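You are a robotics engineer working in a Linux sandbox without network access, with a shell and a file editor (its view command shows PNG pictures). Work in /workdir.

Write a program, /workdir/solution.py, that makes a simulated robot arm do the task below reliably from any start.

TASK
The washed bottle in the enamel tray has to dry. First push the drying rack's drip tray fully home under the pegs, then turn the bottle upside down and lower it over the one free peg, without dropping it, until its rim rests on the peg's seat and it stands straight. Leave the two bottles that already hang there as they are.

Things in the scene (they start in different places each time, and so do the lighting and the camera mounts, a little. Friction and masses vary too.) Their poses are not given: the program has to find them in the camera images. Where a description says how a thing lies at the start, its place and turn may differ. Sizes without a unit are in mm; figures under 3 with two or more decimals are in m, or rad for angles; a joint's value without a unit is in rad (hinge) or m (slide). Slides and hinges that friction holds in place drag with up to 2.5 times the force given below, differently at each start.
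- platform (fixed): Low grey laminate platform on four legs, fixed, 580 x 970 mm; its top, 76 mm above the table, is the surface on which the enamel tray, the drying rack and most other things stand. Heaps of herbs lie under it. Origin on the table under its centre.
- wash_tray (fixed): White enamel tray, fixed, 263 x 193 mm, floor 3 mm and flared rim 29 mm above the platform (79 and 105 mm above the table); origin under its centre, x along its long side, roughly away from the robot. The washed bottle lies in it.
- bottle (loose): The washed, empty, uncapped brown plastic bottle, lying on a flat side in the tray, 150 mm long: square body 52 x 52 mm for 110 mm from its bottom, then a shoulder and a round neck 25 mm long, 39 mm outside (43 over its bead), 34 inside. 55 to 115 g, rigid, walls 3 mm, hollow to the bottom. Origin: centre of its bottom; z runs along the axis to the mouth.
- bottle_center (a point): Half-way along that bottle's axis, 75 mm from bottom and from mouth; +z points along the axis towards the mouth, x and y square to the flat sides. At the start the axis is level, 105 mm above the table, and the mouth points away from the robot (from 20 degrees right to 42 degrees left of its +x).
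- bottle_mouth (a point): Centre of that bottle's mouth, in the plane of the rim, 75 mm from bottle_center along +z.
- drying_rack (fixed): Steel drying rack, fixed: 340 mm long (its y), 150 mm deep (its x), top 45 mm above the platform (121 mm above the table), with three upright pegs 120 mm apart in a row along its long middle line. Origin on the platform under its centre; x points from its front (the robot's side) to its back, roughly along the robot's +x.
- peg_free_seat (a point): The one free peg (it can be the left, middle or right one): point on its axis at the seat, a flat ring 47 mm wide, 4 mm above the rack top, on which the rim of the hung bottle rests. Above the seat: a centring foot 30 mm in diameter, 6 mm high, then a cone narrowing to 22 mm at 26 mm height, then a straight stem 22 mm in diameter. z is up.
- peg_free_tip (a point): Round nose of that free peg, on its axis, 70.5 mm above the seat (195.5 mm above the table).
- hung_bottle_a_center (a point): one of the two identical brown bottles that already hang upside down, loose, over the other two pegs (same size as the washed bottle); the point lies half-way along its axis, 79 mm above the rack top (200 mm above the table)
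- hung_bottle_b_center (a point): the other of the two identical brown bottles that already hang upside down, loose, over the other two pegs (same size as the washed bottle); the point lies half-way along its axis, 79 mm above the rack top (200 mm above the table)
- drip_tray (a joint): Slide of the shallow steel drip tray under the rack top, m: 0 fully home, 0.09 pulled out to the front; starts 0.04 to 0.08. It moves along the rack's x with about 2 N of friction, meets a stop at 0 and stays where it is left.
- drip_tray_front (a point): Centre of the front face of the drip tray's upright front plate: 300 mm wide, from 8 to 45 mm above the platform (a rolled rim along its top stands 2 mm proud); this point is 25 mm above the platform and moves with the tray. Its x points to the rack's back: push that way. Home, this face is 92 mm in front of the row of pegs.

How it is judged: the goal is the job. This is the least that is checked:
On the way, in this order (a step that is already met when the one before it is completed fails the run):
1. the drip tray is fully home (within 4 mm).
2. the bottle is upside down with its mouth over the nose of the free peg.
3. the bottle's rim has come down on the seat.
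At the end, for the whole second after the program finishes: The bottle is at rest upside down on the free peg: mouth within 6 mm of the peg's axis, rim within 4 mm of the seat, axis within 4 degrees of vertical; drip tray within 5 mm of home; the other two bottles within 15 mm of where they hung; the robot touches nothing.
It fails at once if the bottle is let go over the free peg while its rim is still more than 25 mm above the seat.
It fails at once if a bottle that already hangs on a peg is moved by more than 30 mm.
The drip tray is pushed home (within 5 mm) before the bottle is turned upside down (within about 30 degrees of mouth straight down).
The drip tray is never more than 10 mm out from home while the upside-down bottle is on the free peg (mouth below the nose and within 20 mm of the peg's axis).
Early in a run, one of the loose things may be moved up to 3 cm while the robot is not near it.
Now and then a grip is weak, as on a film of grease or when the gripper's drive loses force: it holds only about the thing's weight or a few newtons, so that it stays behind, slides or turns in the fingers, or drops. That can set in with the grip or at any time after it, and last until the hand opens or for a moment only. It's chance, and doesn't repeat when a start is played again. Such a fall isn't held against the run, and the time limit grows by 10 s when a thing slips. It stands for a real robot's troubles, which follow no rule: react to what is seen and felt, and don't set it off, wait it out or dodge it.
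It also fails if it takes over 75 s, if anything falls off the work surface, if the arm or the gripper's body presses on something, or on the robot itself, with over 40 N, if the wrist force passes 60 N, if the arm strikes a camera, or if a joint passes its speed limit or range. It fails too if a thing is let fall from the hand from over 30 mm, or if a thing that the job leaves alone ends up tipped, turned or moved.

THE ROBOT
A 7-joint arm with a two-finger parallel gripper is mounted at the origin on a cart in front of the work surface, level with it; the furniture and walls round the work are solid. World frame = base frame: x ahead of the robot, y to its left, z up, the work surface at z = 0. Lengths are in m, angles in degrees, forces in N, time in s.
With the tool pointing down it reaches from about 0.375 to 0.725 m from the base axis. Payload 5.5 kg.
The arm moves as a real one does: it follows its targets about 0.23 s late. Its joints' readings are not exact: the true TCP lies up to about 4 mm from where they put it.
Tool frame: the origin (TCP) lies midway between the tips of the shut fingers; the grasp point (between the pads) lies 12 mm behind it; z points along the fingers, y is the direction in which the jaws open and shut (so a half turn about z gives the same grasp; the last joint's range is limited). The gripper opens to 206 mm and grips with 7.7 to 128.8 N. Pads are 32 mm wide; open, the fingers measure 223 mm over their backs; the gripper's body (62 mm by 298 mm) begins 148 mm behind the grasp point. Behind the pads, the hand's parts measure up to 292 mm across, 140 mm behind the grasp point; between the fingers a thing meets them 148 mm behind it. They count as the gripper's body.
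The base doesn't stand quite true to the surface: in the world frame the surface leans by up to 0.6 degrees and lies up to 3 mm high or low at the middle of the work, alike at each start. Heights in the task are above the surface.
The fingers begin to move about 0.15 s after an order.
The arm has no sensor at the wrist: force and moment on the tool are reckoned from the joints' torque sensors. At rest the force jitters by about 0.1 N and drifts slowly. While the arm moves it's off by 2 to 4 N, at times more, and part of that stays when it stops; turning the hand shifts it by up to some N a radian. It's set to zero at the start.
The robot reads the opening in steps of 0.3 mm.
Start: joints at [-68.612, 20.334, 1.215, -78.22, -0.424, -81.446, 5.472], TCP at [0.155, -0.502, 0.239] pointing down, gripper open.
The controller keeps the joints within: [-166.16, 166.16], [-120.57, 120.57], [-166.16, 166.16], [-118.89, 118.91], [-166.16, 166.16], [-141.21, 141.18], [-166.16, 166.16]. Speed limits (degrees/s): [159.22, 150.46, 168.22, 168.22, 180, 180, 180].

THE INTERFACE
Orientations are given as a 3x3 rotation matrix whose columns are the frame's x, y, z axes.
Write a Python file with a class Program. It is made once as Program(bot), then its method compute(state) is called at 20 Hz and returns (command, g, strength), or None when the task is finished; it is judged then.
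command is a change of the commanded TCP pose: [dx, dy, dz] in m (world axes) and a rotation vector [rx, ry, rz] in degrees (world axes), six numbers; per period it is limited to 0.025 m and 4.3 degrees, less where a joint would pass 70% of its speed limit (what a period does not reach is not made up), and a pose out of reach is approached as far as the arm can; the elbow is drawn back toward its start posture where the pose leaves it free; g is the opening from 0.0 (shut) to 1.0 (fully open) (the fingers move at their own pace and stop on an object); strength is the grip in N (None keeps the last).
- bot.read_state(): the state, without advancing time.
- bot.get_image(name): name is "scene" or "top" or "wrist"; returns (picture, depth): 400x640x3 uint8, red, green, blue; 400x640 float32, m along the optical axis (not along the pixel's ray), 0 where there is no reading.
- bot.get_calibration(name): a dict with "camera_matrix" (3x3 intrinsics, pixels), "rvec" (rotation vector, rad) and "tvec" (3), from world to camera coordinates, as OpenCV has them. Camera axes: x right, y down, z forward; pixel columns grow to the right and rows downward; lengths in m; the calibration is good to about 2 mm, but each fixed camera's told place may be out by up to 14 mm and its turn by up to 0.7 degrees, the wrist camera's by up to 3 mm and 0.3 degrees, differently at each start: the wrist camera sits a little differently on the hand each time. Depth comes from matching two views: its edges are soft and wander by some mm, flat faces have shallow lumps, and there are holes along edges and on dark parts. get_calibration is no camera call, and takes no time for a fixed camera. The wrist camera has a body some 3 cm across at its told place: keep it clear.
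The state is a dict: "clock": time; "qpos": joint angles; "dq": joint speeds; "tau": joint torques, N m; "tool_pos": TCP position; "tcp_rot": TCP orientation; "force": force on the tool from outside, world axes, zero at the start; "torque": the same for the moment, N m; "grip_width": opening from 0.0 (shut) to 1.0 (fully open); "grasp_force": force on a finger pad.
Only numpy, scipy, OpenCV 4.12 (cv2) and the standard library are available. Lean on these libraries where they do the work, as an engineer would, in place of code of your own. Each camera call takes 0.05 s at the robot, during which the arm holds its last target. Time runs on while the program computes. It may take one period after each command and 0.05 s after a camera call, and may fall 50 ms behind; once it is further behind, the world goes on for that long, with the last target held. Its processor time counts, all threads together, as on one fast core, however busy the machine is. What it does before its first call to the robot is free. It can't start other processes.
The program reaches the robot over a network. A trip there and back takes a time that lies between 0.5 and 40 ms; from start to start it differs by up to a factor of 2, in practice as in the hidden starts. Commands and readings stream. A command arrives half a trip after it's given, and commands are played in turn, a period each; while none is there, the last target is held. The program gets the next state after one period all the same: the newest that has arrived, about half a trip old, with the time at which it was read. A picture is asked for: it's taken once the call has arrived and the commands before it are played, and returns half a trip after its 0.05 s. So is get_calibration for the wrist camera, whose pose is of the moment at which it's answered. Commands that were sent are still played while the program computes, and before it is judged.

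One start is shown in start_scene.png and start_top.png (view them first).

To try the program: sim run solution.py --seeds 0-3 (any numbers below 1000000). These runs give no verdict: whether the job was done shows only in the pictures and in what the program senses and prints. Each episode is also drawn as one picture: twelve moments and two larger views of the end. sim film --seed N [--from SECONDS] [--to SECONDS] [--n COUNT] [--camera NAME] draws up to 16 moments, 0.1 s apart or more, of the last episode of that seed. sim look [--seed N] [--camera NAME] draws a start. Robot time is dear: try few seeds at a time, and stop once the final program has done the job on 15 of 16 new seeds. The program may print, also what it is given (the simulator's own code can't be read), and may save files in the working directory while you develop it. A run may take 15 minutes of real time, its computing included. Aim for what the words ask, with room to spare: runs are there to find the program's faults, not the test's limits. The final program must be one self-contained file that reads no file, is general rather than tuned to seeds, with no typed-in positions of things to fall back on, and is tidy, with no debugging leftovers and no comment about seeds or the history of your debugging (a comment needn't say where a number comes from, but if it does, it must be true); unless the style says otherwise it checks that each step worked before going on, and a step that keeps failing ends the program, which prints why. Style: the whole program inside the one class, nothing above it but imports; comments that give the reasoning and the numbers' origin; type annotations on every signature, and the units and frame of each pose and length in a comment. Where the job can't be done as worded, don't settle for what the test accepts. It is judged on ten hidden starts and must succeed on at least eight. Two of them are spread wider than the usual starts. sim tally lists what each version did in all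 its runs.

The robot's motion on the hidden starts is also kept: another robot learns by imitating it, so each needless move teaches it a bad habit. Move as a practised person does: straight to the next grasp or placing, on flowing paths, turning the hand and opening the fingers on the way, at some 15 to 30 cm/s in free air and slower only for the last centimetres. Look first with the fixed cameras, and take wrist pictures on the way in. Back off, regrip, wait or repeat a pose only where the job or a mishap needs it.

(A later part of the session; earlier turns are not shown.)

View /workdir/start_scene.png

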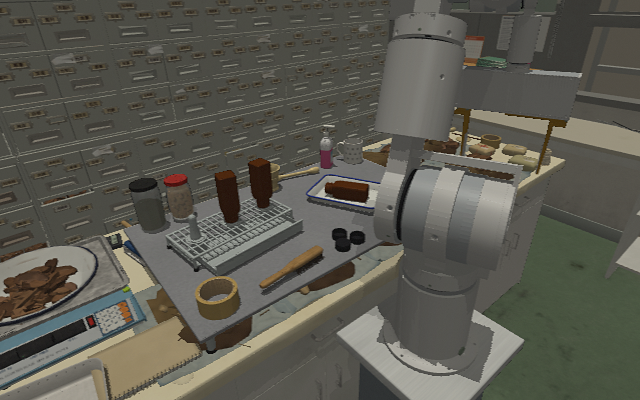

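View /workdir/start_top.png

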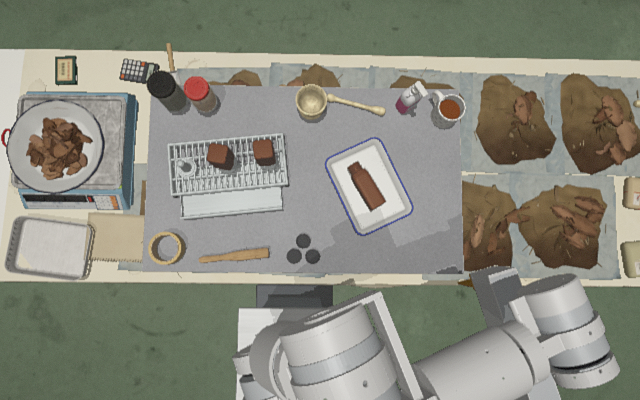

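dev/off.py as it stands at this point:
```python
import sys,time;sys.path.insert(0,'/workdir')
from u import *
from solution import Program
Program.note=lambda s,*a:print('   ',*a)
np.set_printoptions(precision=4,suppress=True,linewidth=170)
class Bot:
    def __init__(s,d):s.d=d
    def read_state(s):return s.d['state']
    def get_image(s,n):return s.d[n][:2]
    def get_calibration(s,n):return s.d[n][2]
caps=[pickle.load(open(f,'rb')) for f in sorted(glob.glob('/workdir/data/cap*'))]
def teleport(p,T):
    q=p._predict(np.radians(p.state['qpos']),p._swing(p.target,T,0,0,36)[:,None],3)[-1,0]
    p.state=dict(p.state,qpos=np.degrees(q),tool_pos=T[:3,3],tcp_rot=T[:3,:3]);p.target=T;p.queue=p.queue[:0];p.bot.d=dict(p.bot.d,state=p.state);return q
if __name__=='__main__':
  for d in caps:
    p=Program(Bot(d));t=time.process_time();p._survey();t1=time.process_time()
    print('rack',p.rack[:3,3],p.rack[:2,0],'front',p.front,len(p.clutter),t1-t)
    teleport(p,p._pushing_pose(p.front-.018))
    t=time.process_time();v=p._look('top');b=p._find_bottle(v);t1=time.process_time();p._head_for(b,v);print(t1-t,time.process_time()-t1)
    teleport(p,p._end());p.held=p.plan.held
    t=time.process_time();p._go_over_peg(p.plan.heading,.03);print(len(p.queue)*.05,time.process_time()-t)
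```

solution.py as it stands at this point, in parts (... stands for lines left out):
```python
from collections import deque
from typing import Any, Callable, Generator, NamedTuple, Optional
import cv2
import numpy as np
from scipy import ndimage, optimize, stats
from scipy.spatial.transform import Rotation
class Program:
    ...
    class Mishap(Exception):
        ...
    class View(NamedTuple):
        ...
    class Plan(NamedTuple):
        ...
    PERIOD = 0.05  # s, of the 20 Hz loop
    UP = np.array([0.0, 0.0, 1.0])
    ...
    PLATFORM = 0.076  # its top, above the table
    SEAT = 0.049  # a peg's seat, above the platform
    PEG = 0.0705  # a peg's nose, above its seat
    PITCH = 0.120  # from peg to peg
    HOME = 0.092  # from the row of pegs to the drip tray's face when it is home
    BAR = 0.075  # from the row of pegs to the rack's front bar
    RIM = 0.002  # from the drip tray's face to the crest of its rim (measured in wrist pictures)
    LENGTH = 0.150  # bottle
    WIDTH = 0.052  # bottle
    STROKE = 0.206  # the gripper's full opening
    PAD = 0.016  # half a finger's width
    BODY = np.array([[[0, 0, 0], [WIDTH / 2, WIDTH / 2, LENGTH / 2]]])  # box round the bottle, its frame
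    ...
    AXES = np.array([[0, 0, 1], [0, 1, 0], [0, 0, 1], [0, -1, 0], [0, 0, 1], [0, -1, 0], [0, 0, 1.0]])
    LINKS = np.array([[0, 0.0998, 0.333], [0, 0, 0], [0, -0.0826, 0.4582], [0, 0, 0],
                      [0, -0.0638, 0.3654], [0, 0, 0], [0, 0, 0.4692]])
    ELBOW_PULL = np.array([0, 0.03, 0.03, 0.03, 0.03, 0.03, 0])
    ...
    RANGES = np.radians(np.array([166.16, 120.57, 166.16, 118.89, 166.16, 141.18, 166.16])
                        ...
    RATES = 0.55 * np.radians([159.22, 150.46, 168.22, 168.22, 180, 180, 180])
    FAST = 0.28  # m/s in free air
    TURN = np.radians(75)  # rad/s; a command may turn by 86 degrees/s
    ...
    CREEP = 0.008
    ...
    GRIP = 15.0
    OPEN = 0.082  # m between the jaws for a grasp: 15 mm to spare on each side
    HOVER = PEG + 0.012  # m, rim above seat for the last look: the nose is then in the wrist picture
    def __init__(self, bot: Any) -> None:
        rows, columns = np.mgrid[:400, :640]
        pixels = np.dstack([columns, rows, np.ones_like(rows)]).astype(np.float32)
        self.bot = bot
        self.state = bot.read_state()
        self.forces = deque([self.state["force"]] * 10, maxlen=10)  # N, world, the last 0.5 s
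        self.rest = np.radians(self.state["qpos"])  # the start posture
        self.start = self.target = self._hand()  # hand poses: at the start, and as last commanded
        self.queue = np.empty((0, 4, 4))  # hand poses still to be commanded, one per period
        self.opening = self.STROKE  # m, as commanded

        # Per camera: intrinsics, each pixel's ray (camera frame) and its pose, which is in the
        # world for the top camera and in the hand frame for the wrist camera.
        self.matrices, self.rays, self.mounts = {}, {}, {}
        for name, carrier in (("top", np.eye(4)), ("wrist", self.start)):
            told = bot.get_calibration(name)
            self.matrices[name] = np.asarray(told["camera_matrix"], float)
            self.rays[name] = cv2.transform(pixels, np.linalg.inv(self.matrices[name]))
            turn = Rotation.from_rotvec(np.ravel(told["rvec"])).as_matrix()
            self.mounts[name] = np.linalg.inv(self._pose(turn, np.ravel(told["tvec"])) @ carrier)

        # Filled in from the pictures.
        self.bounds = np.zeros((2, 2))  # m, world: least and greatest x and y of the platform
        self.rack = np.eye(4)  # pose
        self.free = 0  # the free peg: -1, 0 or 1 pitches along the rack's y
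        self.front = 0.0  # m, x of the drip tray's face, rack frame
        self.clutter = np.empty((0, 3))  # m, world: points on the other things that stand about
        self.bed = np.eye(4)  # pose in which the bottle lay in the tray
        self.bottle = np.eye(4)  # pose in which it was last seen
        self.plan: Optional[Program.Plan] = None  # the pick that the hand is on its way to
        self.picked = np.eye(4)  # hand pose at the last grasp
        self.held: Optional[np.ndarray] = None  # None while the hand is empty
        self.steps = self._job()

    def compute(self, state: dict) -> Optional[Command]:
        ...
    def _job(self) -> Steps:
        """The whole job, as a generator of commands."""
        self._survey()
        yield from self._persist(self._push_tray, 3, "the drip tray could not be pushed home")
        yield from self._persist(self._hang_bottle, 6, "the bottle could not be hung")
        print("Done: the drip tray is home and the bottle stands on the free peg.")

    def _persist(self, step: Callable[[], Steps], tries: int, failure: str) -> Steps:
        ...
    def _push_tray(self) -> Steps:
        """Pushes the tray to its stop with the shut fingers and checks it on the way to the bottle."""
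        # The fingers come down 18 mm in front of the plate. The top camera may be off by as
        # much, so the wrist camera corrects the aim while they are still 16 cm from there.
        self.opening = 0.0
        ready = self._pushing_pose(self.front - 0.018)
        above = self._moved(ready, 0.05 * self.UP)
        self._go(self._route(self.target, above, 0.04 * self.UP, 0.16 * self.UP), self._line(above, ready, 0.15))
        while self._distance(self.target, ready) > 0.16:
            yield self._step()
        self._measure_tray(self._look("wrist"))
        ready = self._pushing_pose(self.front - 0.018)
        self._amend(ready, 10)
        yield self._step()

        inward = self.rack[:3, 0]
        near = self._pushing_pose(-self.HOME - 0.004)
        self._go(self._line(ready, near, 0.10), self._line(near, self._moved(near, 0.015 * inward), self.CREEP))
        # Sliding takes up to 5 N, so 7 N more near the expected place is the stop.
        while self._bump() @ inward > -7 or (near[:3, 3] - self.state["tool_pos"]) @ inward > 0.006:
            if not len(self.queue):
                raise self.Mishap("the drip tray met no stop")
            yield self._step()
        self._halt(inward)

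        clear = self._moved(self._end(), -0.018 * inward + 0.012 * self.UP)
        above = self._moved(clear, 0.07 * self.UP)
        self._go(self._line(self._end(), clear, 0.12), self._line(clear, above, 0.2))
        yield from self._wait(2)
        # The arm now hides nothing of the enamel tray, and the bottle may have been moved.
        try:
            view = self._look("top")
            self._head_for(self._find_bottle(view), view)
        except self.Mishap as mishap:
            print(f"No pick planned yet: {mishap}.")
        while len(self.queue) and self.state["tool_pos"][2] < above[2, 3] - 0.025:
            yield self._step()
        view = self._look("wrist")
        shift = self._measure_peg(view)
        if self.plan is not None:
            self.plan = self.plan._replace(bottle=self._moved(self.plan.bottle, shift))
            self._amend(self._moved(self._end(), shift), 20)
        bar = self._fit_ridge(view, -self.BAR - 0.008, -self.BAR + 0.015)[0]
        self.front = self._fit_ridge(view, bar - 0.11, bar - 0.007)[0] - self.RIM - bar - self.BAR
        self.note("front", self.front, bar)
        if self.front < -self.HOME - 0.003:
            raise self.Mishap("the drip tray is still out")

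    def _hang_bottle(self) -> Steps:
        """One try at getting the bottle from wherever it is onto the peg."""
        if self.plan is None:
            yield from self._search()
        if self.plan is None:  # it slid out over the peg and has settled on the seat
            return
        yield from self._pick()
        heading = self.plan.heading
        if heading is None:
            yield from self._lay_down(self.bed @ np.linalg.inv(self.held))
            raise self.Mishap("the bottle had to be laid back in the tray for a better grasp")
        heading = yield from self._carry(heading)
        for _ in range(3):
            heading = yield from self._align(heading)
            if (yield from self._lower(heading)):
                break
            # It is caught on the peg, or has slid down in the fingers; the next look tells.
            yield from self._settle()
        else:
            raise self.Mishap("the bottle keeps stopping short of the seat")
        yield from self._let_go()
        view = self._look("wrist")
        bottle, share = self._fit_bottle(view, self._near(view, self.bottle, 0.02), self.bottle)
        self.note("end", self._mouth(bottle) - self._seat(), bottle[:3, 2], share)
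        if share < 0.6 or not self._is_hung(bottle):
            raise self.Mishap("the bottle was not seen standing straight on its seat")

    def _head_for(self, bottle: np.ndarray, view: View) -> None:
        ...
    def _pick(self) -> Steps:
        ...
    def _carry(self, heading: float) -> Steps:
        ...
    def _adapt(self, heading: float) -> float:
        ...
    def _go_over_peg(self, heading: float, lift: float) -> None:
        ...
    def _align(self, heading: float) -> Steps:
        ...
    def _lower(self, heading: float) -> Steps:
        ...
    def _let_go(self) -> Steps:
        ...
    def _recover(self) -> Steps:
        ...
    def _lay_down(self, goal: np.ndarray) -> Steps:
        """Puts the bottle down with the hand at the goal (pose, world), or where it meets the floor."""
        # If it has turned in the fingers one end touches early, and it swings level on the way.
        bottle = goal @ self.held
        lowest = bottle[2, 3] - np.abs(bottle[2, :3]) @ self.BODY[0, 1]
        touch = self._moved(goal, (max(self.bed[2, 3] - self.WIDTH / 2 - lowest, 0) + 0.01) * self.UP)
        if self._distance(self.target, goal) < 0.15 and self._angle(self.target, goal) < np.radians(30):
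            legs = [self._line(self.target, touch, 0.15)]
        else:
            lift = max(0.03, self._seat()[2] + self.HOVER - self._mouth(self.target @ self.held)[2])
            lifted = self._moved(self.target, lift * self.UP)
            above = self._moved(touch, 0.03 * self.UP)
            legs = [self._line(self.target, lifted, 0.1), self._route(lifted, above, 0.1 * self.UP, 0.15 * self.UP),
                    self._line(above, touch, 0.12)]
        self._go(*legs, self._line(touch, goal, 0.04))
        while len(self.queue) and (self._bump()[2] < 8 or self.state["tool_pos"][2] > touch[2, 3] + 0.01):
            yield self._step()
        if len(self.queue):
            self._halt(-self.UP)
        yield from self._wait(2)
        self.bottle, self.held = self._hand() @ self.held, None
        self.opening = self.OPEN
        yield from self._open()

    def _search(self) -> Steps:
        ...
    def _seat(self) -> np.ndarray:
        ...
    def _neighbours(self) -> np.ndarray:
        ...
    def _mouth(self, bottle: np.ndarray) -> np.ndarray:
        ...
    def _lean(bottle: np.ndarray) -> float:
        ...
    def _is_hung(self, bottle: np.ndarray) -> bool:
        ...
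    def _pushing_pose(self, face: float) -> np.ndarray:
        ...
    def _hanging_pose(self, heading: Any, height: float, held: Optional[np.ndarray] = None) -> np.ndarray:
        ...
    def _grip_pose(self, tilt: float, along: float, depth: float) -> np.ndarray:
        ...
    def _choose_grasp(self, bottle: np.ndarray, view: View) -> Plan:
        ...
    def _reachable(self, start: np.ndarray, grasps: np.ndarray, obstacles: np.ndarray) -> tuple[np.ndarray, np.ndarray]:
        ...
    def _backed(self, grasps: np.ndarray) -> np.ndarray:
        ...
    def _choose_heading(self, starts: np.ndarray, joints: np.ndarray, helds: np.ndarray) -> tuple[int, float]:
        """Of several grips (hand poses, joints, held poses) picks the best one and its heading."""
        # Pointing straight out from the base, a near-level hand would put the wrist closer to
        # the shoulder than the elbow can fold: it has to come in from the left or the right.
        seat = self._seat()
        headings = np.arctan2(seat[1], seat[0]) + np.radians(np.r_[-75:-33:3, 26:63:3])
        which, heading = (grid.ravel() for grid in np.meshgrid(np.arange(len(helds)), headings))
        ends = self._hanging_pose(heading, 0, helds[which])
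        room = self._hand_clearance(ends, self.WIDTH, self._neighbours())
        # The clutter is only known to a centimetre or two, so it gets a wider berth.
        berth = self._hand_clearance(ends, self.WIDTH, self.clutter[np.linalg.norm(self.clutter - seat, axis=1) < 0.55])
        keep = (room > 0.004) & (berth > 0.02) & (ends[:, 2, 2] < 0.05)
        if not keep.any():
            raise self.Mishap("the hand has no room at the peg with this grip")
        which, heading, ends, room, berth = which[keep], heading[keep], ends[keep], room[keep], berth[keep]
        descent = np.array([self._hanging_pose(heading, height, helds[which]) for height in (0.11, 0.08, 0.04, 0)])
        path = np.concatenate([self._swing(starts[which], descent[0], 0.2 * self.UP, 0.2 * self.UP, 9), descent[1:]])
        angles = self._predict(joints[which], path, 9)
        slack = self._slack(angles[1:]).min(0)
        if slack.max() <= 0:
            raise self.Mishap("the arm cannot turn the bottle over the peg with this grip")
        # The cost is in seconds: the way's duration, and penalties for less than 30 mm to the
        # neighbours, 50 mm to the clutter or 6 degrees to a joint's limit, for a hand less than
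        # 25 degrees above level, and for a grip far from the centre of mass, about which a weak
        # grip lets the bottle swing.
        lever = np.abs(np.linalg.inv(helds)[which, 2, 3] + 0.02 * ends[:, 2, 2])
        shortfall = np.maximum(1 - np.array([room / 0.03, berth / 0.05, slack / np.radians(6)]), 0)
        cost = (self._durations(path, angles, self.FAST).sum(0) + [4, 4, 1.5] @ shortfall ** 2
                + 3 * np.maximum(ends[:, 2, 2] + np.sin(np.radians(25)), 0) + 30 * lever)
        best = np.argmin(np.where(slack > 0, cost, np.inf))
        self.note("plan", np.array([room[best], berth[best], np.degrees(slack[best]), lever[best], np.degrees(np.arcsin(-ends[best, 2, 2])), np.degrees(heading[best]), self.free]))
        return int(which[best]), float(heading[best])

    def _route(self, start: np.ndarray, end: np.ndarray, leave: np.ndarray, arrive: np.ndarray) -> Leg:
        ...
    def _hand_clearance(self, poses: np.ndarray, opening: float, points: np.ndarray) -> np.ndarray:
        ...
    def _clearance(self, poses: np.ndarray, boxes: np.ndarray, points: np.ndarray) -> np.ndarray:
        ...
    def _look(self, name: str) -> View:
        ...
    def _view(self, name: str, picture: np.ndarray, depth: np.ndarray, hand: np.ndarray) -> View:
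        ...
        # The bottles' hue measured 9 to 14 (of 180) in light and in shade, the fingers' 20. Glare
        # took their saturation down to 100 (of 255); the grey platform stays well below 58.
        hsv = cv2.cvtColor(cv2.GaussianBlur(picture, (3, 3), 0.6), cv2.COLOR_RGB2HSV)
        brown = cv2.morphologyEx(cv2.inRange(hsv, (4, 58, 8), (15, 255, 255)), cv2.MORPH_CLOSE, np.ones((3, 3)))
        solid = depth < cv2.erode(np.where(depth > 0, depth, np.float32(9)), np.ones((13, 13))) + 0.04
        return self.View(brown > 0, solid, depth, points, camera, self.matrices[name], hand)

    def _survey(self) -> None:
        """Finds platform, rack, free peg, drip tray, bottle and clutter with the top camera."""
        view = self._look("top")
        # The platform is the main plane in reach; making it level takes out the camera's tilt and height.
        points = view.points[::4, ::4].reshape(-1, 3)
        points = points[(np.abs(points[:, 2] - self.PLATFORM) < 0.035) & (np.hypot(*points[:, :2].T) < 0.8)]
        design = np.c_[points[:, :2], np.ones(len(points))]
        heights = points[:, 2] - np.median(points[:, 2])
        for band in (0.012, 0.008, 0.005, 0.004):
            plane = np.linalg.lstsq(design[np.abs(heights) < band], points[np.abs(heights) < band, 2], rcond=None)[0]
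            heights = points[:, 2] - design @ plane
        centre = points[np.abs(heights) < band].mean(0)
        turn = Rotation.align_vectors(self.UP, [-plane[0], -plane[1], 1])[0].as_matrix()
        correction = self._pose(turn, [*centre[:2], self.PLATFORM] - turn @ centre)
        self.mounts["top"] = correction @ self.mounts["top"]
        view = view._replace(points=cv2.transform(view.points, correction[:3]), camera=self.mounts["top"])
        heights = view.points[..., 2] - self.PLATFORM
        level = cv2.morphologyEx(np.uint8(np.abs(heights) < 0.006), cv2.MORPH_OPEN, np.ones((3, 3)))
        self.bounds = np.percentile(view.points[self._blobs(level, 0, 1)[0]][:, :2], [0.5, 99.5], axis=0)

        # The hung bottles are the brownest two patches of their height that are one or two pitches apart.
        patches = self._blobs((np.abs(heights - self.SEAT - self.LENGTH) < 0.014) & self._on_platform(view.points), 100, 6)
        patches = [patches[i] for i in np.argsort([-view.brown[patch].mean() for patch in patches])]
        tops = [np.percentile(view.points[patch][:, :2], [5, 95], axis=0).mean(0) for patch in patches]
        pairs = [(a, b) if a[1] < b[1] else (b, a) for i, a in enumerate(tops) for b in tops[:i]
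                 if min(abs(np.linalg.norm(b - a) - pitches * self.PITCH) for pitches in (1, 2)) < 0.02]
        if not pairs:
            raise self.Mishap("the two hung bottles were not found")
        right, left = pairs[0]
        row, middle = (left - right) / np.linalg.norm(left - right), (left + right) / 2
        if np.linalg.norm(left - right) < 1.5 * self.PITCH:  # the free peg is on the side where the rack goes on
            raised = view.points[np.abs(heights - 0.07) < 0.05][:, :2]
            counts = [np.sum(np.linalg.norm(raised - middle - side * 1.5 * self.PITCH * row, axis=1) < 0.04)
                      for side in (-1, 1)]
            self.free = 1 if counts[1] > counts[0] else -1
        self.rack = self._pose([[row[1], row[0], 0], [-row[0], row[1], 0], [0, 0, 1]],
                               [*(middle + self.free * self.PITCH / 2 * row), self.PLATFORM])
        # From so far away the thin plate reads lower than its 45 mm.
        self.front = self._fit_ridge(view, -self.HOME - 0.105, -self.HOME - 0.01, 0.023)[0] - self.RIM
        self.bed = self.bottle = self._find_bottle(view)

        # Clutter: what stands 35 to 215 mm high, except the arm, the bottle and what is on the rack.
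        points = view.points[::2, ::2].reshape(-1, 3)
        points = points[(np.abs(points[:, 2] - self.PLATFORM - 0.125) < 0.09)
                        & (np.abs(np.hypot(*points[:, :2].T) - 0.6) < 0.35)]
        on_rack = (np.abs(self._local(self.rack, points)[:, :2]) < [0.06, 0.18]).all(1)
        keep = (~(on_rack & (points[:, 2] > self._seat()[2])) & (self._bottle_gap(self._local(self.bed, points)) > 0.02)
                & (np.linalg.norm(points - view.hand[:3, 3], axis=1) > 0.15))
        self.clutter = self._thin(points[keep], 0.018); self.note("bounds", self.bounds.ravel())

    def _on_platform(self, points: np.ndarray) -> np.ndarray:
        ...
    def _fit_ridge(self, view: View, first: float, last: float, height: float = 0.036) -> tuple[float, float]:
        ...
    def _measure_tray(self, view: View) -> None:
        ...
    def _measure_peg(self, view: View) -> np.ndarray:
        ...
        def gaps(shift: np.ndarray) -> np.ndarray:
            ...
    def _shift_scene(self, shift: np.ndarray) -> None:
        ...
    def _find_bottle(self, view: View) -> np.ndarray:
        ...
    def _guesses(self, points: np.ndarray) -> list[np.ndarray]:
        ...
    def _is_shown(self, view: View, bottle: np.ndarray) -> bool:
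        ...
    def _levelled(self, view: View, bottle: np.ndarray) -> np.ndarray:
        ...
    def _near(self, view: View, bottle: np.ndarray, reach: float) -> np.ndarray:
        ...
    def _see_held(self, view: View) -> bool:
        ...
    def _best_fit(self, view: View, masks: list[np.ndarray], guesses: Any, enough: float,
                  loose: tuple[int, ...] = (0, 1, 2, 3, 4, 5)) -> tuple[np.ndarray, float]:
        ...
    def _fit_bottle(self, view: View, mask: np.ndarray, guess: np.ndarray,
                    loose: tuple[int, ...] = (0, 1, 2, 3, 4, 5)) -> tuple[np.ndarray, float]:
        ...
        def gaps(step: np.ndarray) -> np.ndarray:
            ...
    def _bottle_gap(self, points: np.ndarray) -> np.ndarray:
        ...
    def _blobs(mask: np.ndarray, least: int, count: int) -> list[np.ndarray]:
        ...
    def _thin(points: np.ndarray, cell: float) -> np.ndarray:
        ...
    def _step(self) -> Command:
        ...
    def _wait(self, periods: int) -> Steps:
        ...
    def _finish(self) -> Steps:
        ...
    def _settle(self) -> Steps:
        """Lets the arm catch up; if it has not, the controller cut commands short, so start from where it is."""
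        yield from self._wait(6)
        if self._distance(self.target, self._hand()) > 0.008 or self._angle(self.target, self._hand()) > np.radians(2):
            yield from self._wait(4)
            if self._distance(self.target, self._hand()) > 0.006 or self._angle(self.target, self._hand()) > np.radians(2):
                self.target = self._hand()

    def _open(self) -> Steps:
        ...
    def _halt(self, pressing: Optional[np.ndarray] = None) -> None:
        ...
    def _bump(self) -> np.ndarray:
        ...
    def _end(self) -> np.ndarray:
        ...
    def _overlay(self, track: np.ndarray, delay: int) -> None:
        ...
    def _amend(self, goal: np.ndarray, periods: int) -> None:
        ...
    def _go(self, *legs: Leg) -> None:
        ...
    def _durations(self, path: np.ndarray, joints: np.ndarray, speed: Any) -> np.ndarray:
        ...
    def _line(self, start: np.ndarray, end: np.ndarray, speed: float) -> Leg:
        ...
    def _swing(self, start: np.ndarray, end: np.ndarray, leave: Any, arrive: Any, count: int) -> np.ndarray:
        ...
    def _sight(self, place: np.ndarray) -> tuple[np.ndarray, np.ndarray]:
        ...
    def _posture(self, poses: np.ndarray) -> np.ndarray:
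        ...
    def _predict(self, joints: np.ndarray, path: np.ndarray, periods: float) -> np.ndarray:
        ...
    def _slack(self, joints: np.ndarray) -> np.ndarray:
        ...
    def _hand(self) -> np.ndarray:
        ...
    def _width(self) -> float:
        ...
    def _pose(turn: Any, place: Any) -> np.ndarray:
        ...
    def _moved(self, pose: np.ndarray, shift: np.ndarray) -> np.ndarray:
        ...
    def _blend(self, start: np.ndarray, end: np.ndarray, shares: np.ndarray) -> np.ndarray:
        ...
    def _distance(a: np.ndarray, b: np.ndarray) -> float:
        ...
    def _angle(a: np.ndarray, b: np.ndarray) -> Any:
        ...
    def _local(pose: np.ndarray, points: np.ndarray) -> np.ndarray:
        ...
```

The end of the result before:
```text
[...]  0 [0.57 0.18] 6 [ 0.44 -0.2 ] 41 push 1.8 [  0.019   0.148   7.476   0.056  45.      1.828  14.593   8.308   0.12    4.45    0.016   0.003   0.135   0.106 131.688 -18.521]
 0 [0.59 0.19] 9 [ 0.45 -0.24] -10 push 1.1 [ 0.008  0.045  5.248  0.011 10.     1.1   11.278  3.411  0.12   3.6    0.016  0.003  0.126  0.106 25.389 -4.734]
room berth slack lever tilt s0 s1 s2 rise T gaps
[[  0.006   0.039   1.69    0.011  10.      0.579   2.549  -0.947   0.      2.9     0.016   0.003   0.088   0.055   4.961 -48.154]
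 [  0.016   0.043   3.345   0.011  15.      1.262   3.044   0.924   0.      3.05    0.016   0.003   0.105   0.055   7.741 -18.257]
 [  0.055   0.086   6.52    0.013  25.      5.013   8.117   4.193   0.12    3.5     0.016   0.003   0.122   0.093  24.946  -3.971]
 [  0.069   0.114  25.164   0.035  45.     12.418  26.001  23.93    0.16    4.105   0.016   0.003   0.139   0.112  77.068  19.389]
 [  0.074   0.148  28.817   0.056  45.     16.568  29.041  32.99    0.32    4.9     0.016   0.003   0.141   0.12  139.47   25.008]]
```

```bash
cd /workdir && python3 - <<'E'
s=open('solution.py').read()
s=s.replace('''descent[0], 0.2 * self.UP, 0.2 * self.UP, 9), descent[1:]])
        angles = self._predict(joints[which], path, 9)''','''descent[0], 0.3 * self.UP, 0.2 * self.UP, 12), descent[1:]])
        angles = self._predict(joints[which], path, 6)''')
s=s.replace('''        # 25 degrees above level, and for a grip far from the centre of mass, about which a weak
        # grip lets the bottle swing.
''','''        # 25 degrees above level, for an elbow that swings aside (joint 3 past 40 degrees), and for
        # a grip far from the centre of mass, about which a weak grip lets the bottle swing.
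''')
s=s.replace('''np.sin(np.radians(25)), 0) + 30 * lever)''','''np.sin(np.radians(25)), 0)
                + 3 * np.maximum(np.abs(angles[..., 2]).max(0) - np.radians(40), 0) + 30 * lever)''')
open('solution.py','w').write(s)
E
cd dev; export OMP_NUM_THREADS=1 OPENBLAS_NUM_THREADS=1; python3 mc.py 150 1 1 | cut -c1-220 & python3 mc.py 150 2 1.7 > /tmp/w.txt; wait; echo; cut -c1-220 /tmp/w.txt; python3 off.py | grep -v '^   '
```

```text
 0 [0.6  0.08] -2 [ 0.47 -0.21] 15 push 2.0 [  0.005   0.073   6.61    0.011  15.      2.02   10.855   4.759   0.16    3.4     0.016   0.003   0.138   0.085  36.894 -10.76 ]
 0 [0.59 0.1 ] -3 [ 0.47 -0.21] 17 push 3.7 [  0.006   0.073   6.435   0.011  15.      3.724  12.148   4.444   0.16    3.4     0.016   0.003   0.138   0.086  36.648 -10.036]
 1 [0.59 0.1 ] 2 [ 0.54 -0.16] 32 push 2.7 [  0.059   0.106  17.611   0.013  25.      2.673  16.53    8.488   0.32    4.05    0.016   0.003   0.139   0.12   78.077 -18.051]
 0 [0.59 0.19] 9 [ 0.45 -0.24] -10 push 1.1 [ 0.008  0.045  4.269  0.011 10.     1.1   11.278  3.411  0.12   3.6    0.016  0.003  0.126  0.106 25.389 -4.734]
room berth slack lever tilt s0 s1 s2 rise T gaps
[[  0.005   0.039   2.257   0.01    5.      0.579   2.732   0.745   0.      2.9     0.016   0.003   0.088   0.055   4.961 -18.051]
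 [  0.016   0.043   3.617   0.011  12.25    1.262   3.368   1.515   0.      3.05    0.016   0.003   0.105   0.055   7.809 -11.063]
 [  0.055   0.084   6.459   0.013  25.      5.013  11.493   6.642   0.12    3.55    0.016   0.003   0.122   0.093  21.851  -2.974]
 [  0.069   0.114  24.59    0.036  45.     12.418  26.001  24.273   0.16    4.05    0.016   0.003   0.14    0.112  48.589  19.389]
 [  0.074   0.14   29.149   0.056  45.     16.568  29.041  32.99    0.32    4.25    0.016   0.003   0.141   0.12   78.077  25.008]]

 1 [0.56 0.14] -16 [ 0.44 -0.12] 25 push 2.3 [  0.051   0.072   5.161   0.011  15.      2.328   4.339   2.485   0.28    3.9     0.016   0.003   0.134   0.086  66.725 -22.874]
 0 [0.56 0.07] 20 [ 0.61 -0.1 ] 23 push 2.6 [ 0.029  0.114  5.681  0.015 35.     2.554  7.99   6.734  0.32   4.25   0.     0.     0.142  0.098 10.377 -6.866]
 0 [0.56 0.04] -6 [ 0.55 -0.21] 51 push 3.0 [  0.016   0.132  23.133   0.056  45.      2.974  15.929  23.037   0.32    3.95    0.016   0.003   0.14    0.124 119.982 -38.269]
 0 [0.56 0.07] 18 [ 0.5 -0.1] -20 push 2.1 [  0.026   0.087   6.276   0.011  10.      2.06    8.244   9.402   0.32    4.1     0.016   0.003   0.14    0.109  53.438 -14.204]
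 1 [0.6  0.15] -4 [ 0.52 -0.11] 55 push 6.5 [  0.054   0.064  20.677   0.013  25.      6.479  19.317   9.506   0.32    4.1     0.016   0.003   0.125   0.074  77.889 -15.795]
 1 [0.55 0.14] -15 [ 0.4  -0.29] 46 push -0.5 [ 0.051  0.082 18.444  0.013 25.    -0.501 18.904 15.989  0.16   3.85   0.016  0.003  0.137  0.093 53.685 -5.258]
 0 [0.55 0.1 ] 2 [ 0.57 -0.19] -3 push 2.7 [ 0.005  0.128  0.946  0.033 25.     2.661  4.619  3.392  0.12   3.55   0.011  0.003  0.138  0.116 18.722 -5.508]
 0 [0.64 0.02] 15 [ 0.58 -0.16] 65 push 7.5 [ 0.029  0.087 11.467  0.013 25.     7.476 28.511 14.983  0.32   4.7    0.016  0.     0.14   0.087 13.638  4.255]
 1 [0.65 0.13] -13 [ 0.52 -0.1 ] 43 push 10.8 [  0.049   0.037   9.407   0.013  25.     10.804  12.28    3.123   0.32    4.1     0.016   0.003   0.072   0.033 124.836 -50.591]
room berth slack lever tilt s0 s1 s2 rise T gaps
[[  0.005   0.034   0.946   0.01    0.     -0.501   2.648   0.141   0.      2.75    0.      0.      0.072   0.03    5.719 -50.591]
 [  0.016   0.047   3.56    0.01    5.      0.984   3.374   1.964   0.      2.9     0.016   0.003   0.096   0.058   8.047 -14.456]
 [  0.052   0.08    7.354   0.013  25.      4.234  11.174   7.993   0.12    3.55    0.016   0.003   0.123   0.089  21.65   -1.049]
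 [  0.071   0.123  26.491   0.033  45.     16.863  27.68   27.095   0.24    4.227   0.016   0.003   0.14    0.12   54.198  21.838]
 [  0.075   0.135  34.9     0.056  45.     29.056  32.153  39.036   0.32    4.7     0.016   0.003   0.142   0.126 124.836  32.206]]
rack [0.5892 0.2174 0.076 ] [0.9855 0.1695] front -0.14679375922083193 663 0.09778370199999997
0.0600210189999999 0.06428280500000005
3.7 0.025206002000000116
rack [0.6125 0.235  0.076 ] [ 0.9862 -0.1657] front -0.13367288175649944 662 0.0860398309999999
0.05933484100000008 0.060741541000000066
3.6500000000000004 0.019065721999999896
rack [0.6206 0.0806 0.076 ] [0.9999 0.0104] front -0.13064507946240292 708 0.09009114299999998
0.06098895400000015 0.06310517999999998
3.5500000000000003 0.026888467000000027
rack [0.5666 0.1653 0.076 ] [ 0.9808 -0.1948] front -0.1450129021948552 675 0.09103759399999989
0.06006288500000001 0.08378186499999996
3.5 0.015862614999999858
rack [0.5964 0.1381 0.076 ] [ 0.9784 -0.2068] front -0.1522378523749467 698 0.09812143799999995
0.06125472100000007 0.067847671
3.1 0.016337589000000374
rack [0.6102 0.1321 0.076 ] [ 0.9945 -0.1047] front -0.12727499725500135 711 0.09604175900000023
0.06356946299999988 0.06357777699999989
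4.1000000000000005 0.021812085000000092
```

```bash
cd /workdir && python3 - <<'E'
import re
s=open('solution.py').read()
def rep(a,b):
    global s
    assert s.count(a)==1,(a,s.count(a))
    s=s.replace(a,b)
rep('''        self._survey()
''','''        yield from self._persist(self._survey, 3, "the scene could not be made out")
''')
rep("def _survey(self) -> None:","def _survey(self) -> Steps:")
rep('''        if np.linalg.norm(left - right) < 1.5 * self.PITCH:  # the''','''        self.free = 0
        if np.linalg.norm(left - right) < 1.5 * self.PITCH:  # the''')
rep('''; self.note("bounds", self.bounds.ravel())
''','''
        yield self._step()
''')
rep("legs = [self._line(self.target, touch, 0.15)]","legs = [self._line(self.target, touch, 0.07)]  # slowly, as the bottle may still be sliding down")
open('solution.py','w').write(s)
open('dev/noted.py','w').write(s)
s=''.join(l for l in s.splitlines(True) if 'self.note(' not in l)
open('solution.py','w').write(s)
E
grep -n note solution.py; awk 'length>120{print FILENAME":"NR": "length}' solution.py; python3 -m pyflakes solution.py 2>&1 | head; awk 'length>120{print NR": "$0}' solution.py
```

```text
solution.py:524: 127
solution.py:614: 132
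solution.py:661: 123
solution.py:701: 122
solution.py:760: 128
solution.py:857: 125
solution.py:872: 122
solution.py:884: 129
solution.py:950: 123
solution.py:1007: 127
solution.py:1068: 121
524:                 fine = self._reachable(self._end(), grasps, obstacles)[0] & self._reachable(self._end(), laid, self.clutter)[0]
614:         lowest = poses[:, 2, 3:] + (upward * [1, 0, 1]) @ boxes[:, 0].T - np.abs(upward) @ (boxes[:, 1] + boxes[:, 0] * [0, 1, 0]).T
661:         patches = self._blobs((np.abs(heights - self.SEAT - self.LENGTH) < 0.014) & self._on_platform(view.points), 100, 6)
701:         points = self._local(self.rack, view.points[np.abs(view.points[..., 2] - self.rack[2, 3] - height - 0.01) < 0.01])
760:         hung = np.min([np.hypot(local[:, 0], local[:, 1] - peg * self.PITCH) for peg in (-1, 0, 1) if peg != self.free], axis=0)
857:         beside = cv2.erode(np.where(cv2.dilate(brown, square, iterations=4) > 0, far, np.nan_to_num(depth, nan=far)), window)
872:             """The points' distances from the bottle moved by step (m), in units of scatter; and a slight pull to stay."""
884:             fit = optimize.least_squares(gaps, np.zeros(len(loose)), loss=loss, f_scale=scale, x_scale=0.003 * scale, max_nfev=3)
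950:             if self._distance(self.target, self._hand()) > 0.006 or self._angle(self.target, self._hand()) > np.radians(2):
1007:         self._overlay(self._pose(Rotation.from_quat(samples[:, 3:]).as_matrix(), samples[:, :3]), max(len(self.queue) - 10, 0))
1068:             turns = Rotation.from_rotvec((joints[..., None] * self.AXES).reshape(-1, 3)).as_matrix().reshape(-1, 7, 3, 3)
```

```bash
cd /workdir && cat > dev/tidy.py <<'E'
import sys
for fn in ('/workdir/solution.py','/workdir/dev/noted.py'):
    s=open(fn).read()
    def rep(a,b):
        global s
        assert s.count(a)==1,(a,s.count(a))
        s=s.replace(a,b)
    rep('''obstacles)[0] & self._reachable(self._end(), laid, self.clutter)[0]
''','''obstacles)[0]
                fine &= self._reachable(self._end(), laid, self.clutter)[0]
''')
    rep('''        lowest = poses[:, 2, 3:] + (upward * [1, 0, 1]) @ boxes[:, 0].T - np.abs(upward) @ (boxes[:, 1] + boxes[:, 0] * [0, 1, 0]).T
''','''        extents = boxes[:, 1] + boxes[:, 0] * [0, 1, 0]  # half sizes of each box together with its mirror image
        lowest = poses[:, 2, 3:] + (upward * [1, 0, 1]) @ boxes[:, 0].T - np.abs(upward) @ extents.T
''')
    rep('''        patches = self._blobs((np.abs(heights - self.SEAT - self.LENGTH) < 0.014) & self._on_platform(view.points), 100, 6)
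''','''        as_high = np.abs(heights - self.SEAT - self.LENGTH) < 0.014
        patches = self._blobs(as_high & self._on_platform(view.points), 100, 6)
''')
    rep('''        points = self._local(self.rack, view.points[np.abs(view.points[..., 2] - self.rack[2, 3] - height - 0.01) < 0.01])
''','''        above = view.points[..., 2] - self.rack[2, 3] - height
        points = self._local(self.rack, view.points[(above > 0) & (above < 0.02)])
''')
    rep('''self.PITCH) for peg in (-1, 0, 1) if peg != self.free], axis=0)
''','''self.PITCH)
                       for peg in (-1, 0, 1) if peg != self.free], axis=0)
''')
    rep('''        beside = cv2.erode(np.where(cv2.dilate(brown, square, iterations=4) > 0, far, np.nan_to_num(depth, nan=far)), window)
''','''        fringed = cv2.dilate(brown, square, iterations=4) > 0
        beside = cv2.erode(np.where(fringed, far, np.nan_to_num(depth, nan=far)), window)
''')
    rep('''"""The points' distances from the bottle moved by step (m), in units of scatter; and a slight pull to stay."""''','''"""The points' distances from the bottle moved by step (m), over their scatter; and a pull to stay."""''')
    rep('''f_scale=scale, x_scale=0.003 * scale, max_nfev=3)''','''f_scale=scale,
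                                         x_scale=0.003 * scale, max_nfev=3)''')
    rep('''        yield from self._wait(6)
        if self._distance(self.target, self._hand()) > 0.008 or self._angle(self.target, self._hand()) > np.radians(2):
            yield from self._wait(4)
            if self._distance(self.target, self._hand()) > 0.006 or self._angle(self.target, self._hand()) > np.radians(2):
                self.target = self._hand()
''','''        for periods, slack in ((6, 0.008), (4, 0.006)):
            yield from self._wait(periods)
            hand = self._hand()
            if self._distance(self.target, hand) < slack and self._angle(self.target, hand) < np.radians(2):
                return
        self.target = hand
''')
    rep('''        self._overlay(self._pose(Rotation.from_quat(samples[:, 3:]).as_matrix(), samples[:, :3]), max(len(self.queue) - 10, 0))
''','''        track = self._pose(Rotation.from_quat(samples[:, 3:]).as_matrix(), samples[:, :3])
        self._overlay(track, max(len(self.queue) - 10, 0))
''')
    rep('''            turns = Rotation.from_rotvec((joints[..., None] * self.AXES).reshape(-1, 3)).as_matrix().reshape(-1, 7, 3, 3)
''','''            vectors = (joints[..., None] * self.AXES).reshape(-1, 3)
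            turns = Rotation.from_rotvec(vectors).as_matrix().reshape(-1, 7, 3, 3)
''')
    open(fn,'w').write(s)
E
python3 dev/tidy.py; awk 'length>120{print NR": "$0}' solution.py; python3 - <<'E'
import ast,re
src=open('/workdir/solution.py').read();t=ast.parse(src)
print([type(n).__name__ for n in t.body])
for f in ast.walk(t):
    if isinstance(f,ast.FunctionDef):
        if f.returns is None or any(a.annotation is None for a in f.args.args if a.arg!='self'):print('anno',f.name)
        if not ast.get_docstring(f):print('doc',f.name)
        if f.name.startswith('_') and len(re.findall(r'\b'+f.name+r'\b',src))<2:print('unused',f.name)
        st={n.id for n in ast.walk(f) if isinstance(n,ast.Name) and isinstance(n.ctx,ast.Store)};ld={n.id for n in ast.walk(f) if isinstance(n,ast.Name) and isinstance(n.ctx,ast.Load)}
        if st-ld-{'_'}:print('unusedvar',f.name,st-ld)
for c in re.findall(r'^    ([A-Z]+) =',src,re.M):
    if 'self.'+c not in src:print('const',c)
E
sim run solution.py --seeds 100-103
```

```text
['ImportFrom', 'ImportFrom', 'Import', 'Import', 'ImportFrom', 'ImportFrom', 'ClassDef']
doc __init__
unused __init__
seed 100: ran (19.55 s, 0.2 s of it while the program computed)
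  peaks (forces smoothed over 0.04 s; joint_speed as a share of its limit): {'wrist_N': 21.07, 'joint_speed': 0.33}
  printed:
    Done: the drip tray is home and the bottle stands on the free peg.
seed 101: ran (18.54 s, 0.19 s of it while the program computed)
  peaks (forces smoothed over 0.04 s; joint_speed as a share of its limit): {'wrist_N': 19.52, 'joint_speed': 0.5}
  printed:
    Done: the drip tray is home and the bottle stands on the free peg.
seed 102: ran (18.65 s, 0.26 s of it while the program computed)
  peaks (forces smoothed over 0.04 s; joint_speed as a share of its limit): {'wrist_N': 23.33, 'joint_speed': 0.35}
  printed:
    Done: the drip tray is home and the bottle stands on the free peg.
seed 103: ran (18.96 s, 0.28 s of it while the program computed)
  peaks (forces smoothed over 0.04 s; joint_speed as a share of its limit): {'wrist_N': 16.57, 'joint_speed': 0.29}
  printed:
    Done: the drip tray is home and the bottle stands on the free peg.
seed 100 drawn, picture: /workdir/pics/film_33_100.png
seed 101 drawn, picture: /workdir/pics/film_33_101.png
seed 102 drawn, picture: /workdir/pics/film_33_102.png
seed 103 drawn, picture: /workdir/pics/film_33_103.png
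4 run
```

View /workdir/pics/film_33_100.png

View /workdir/pics/film_33_101.png

View /workdir/pics/film_33_102.png

View /workdir/pics/film_33_103.png

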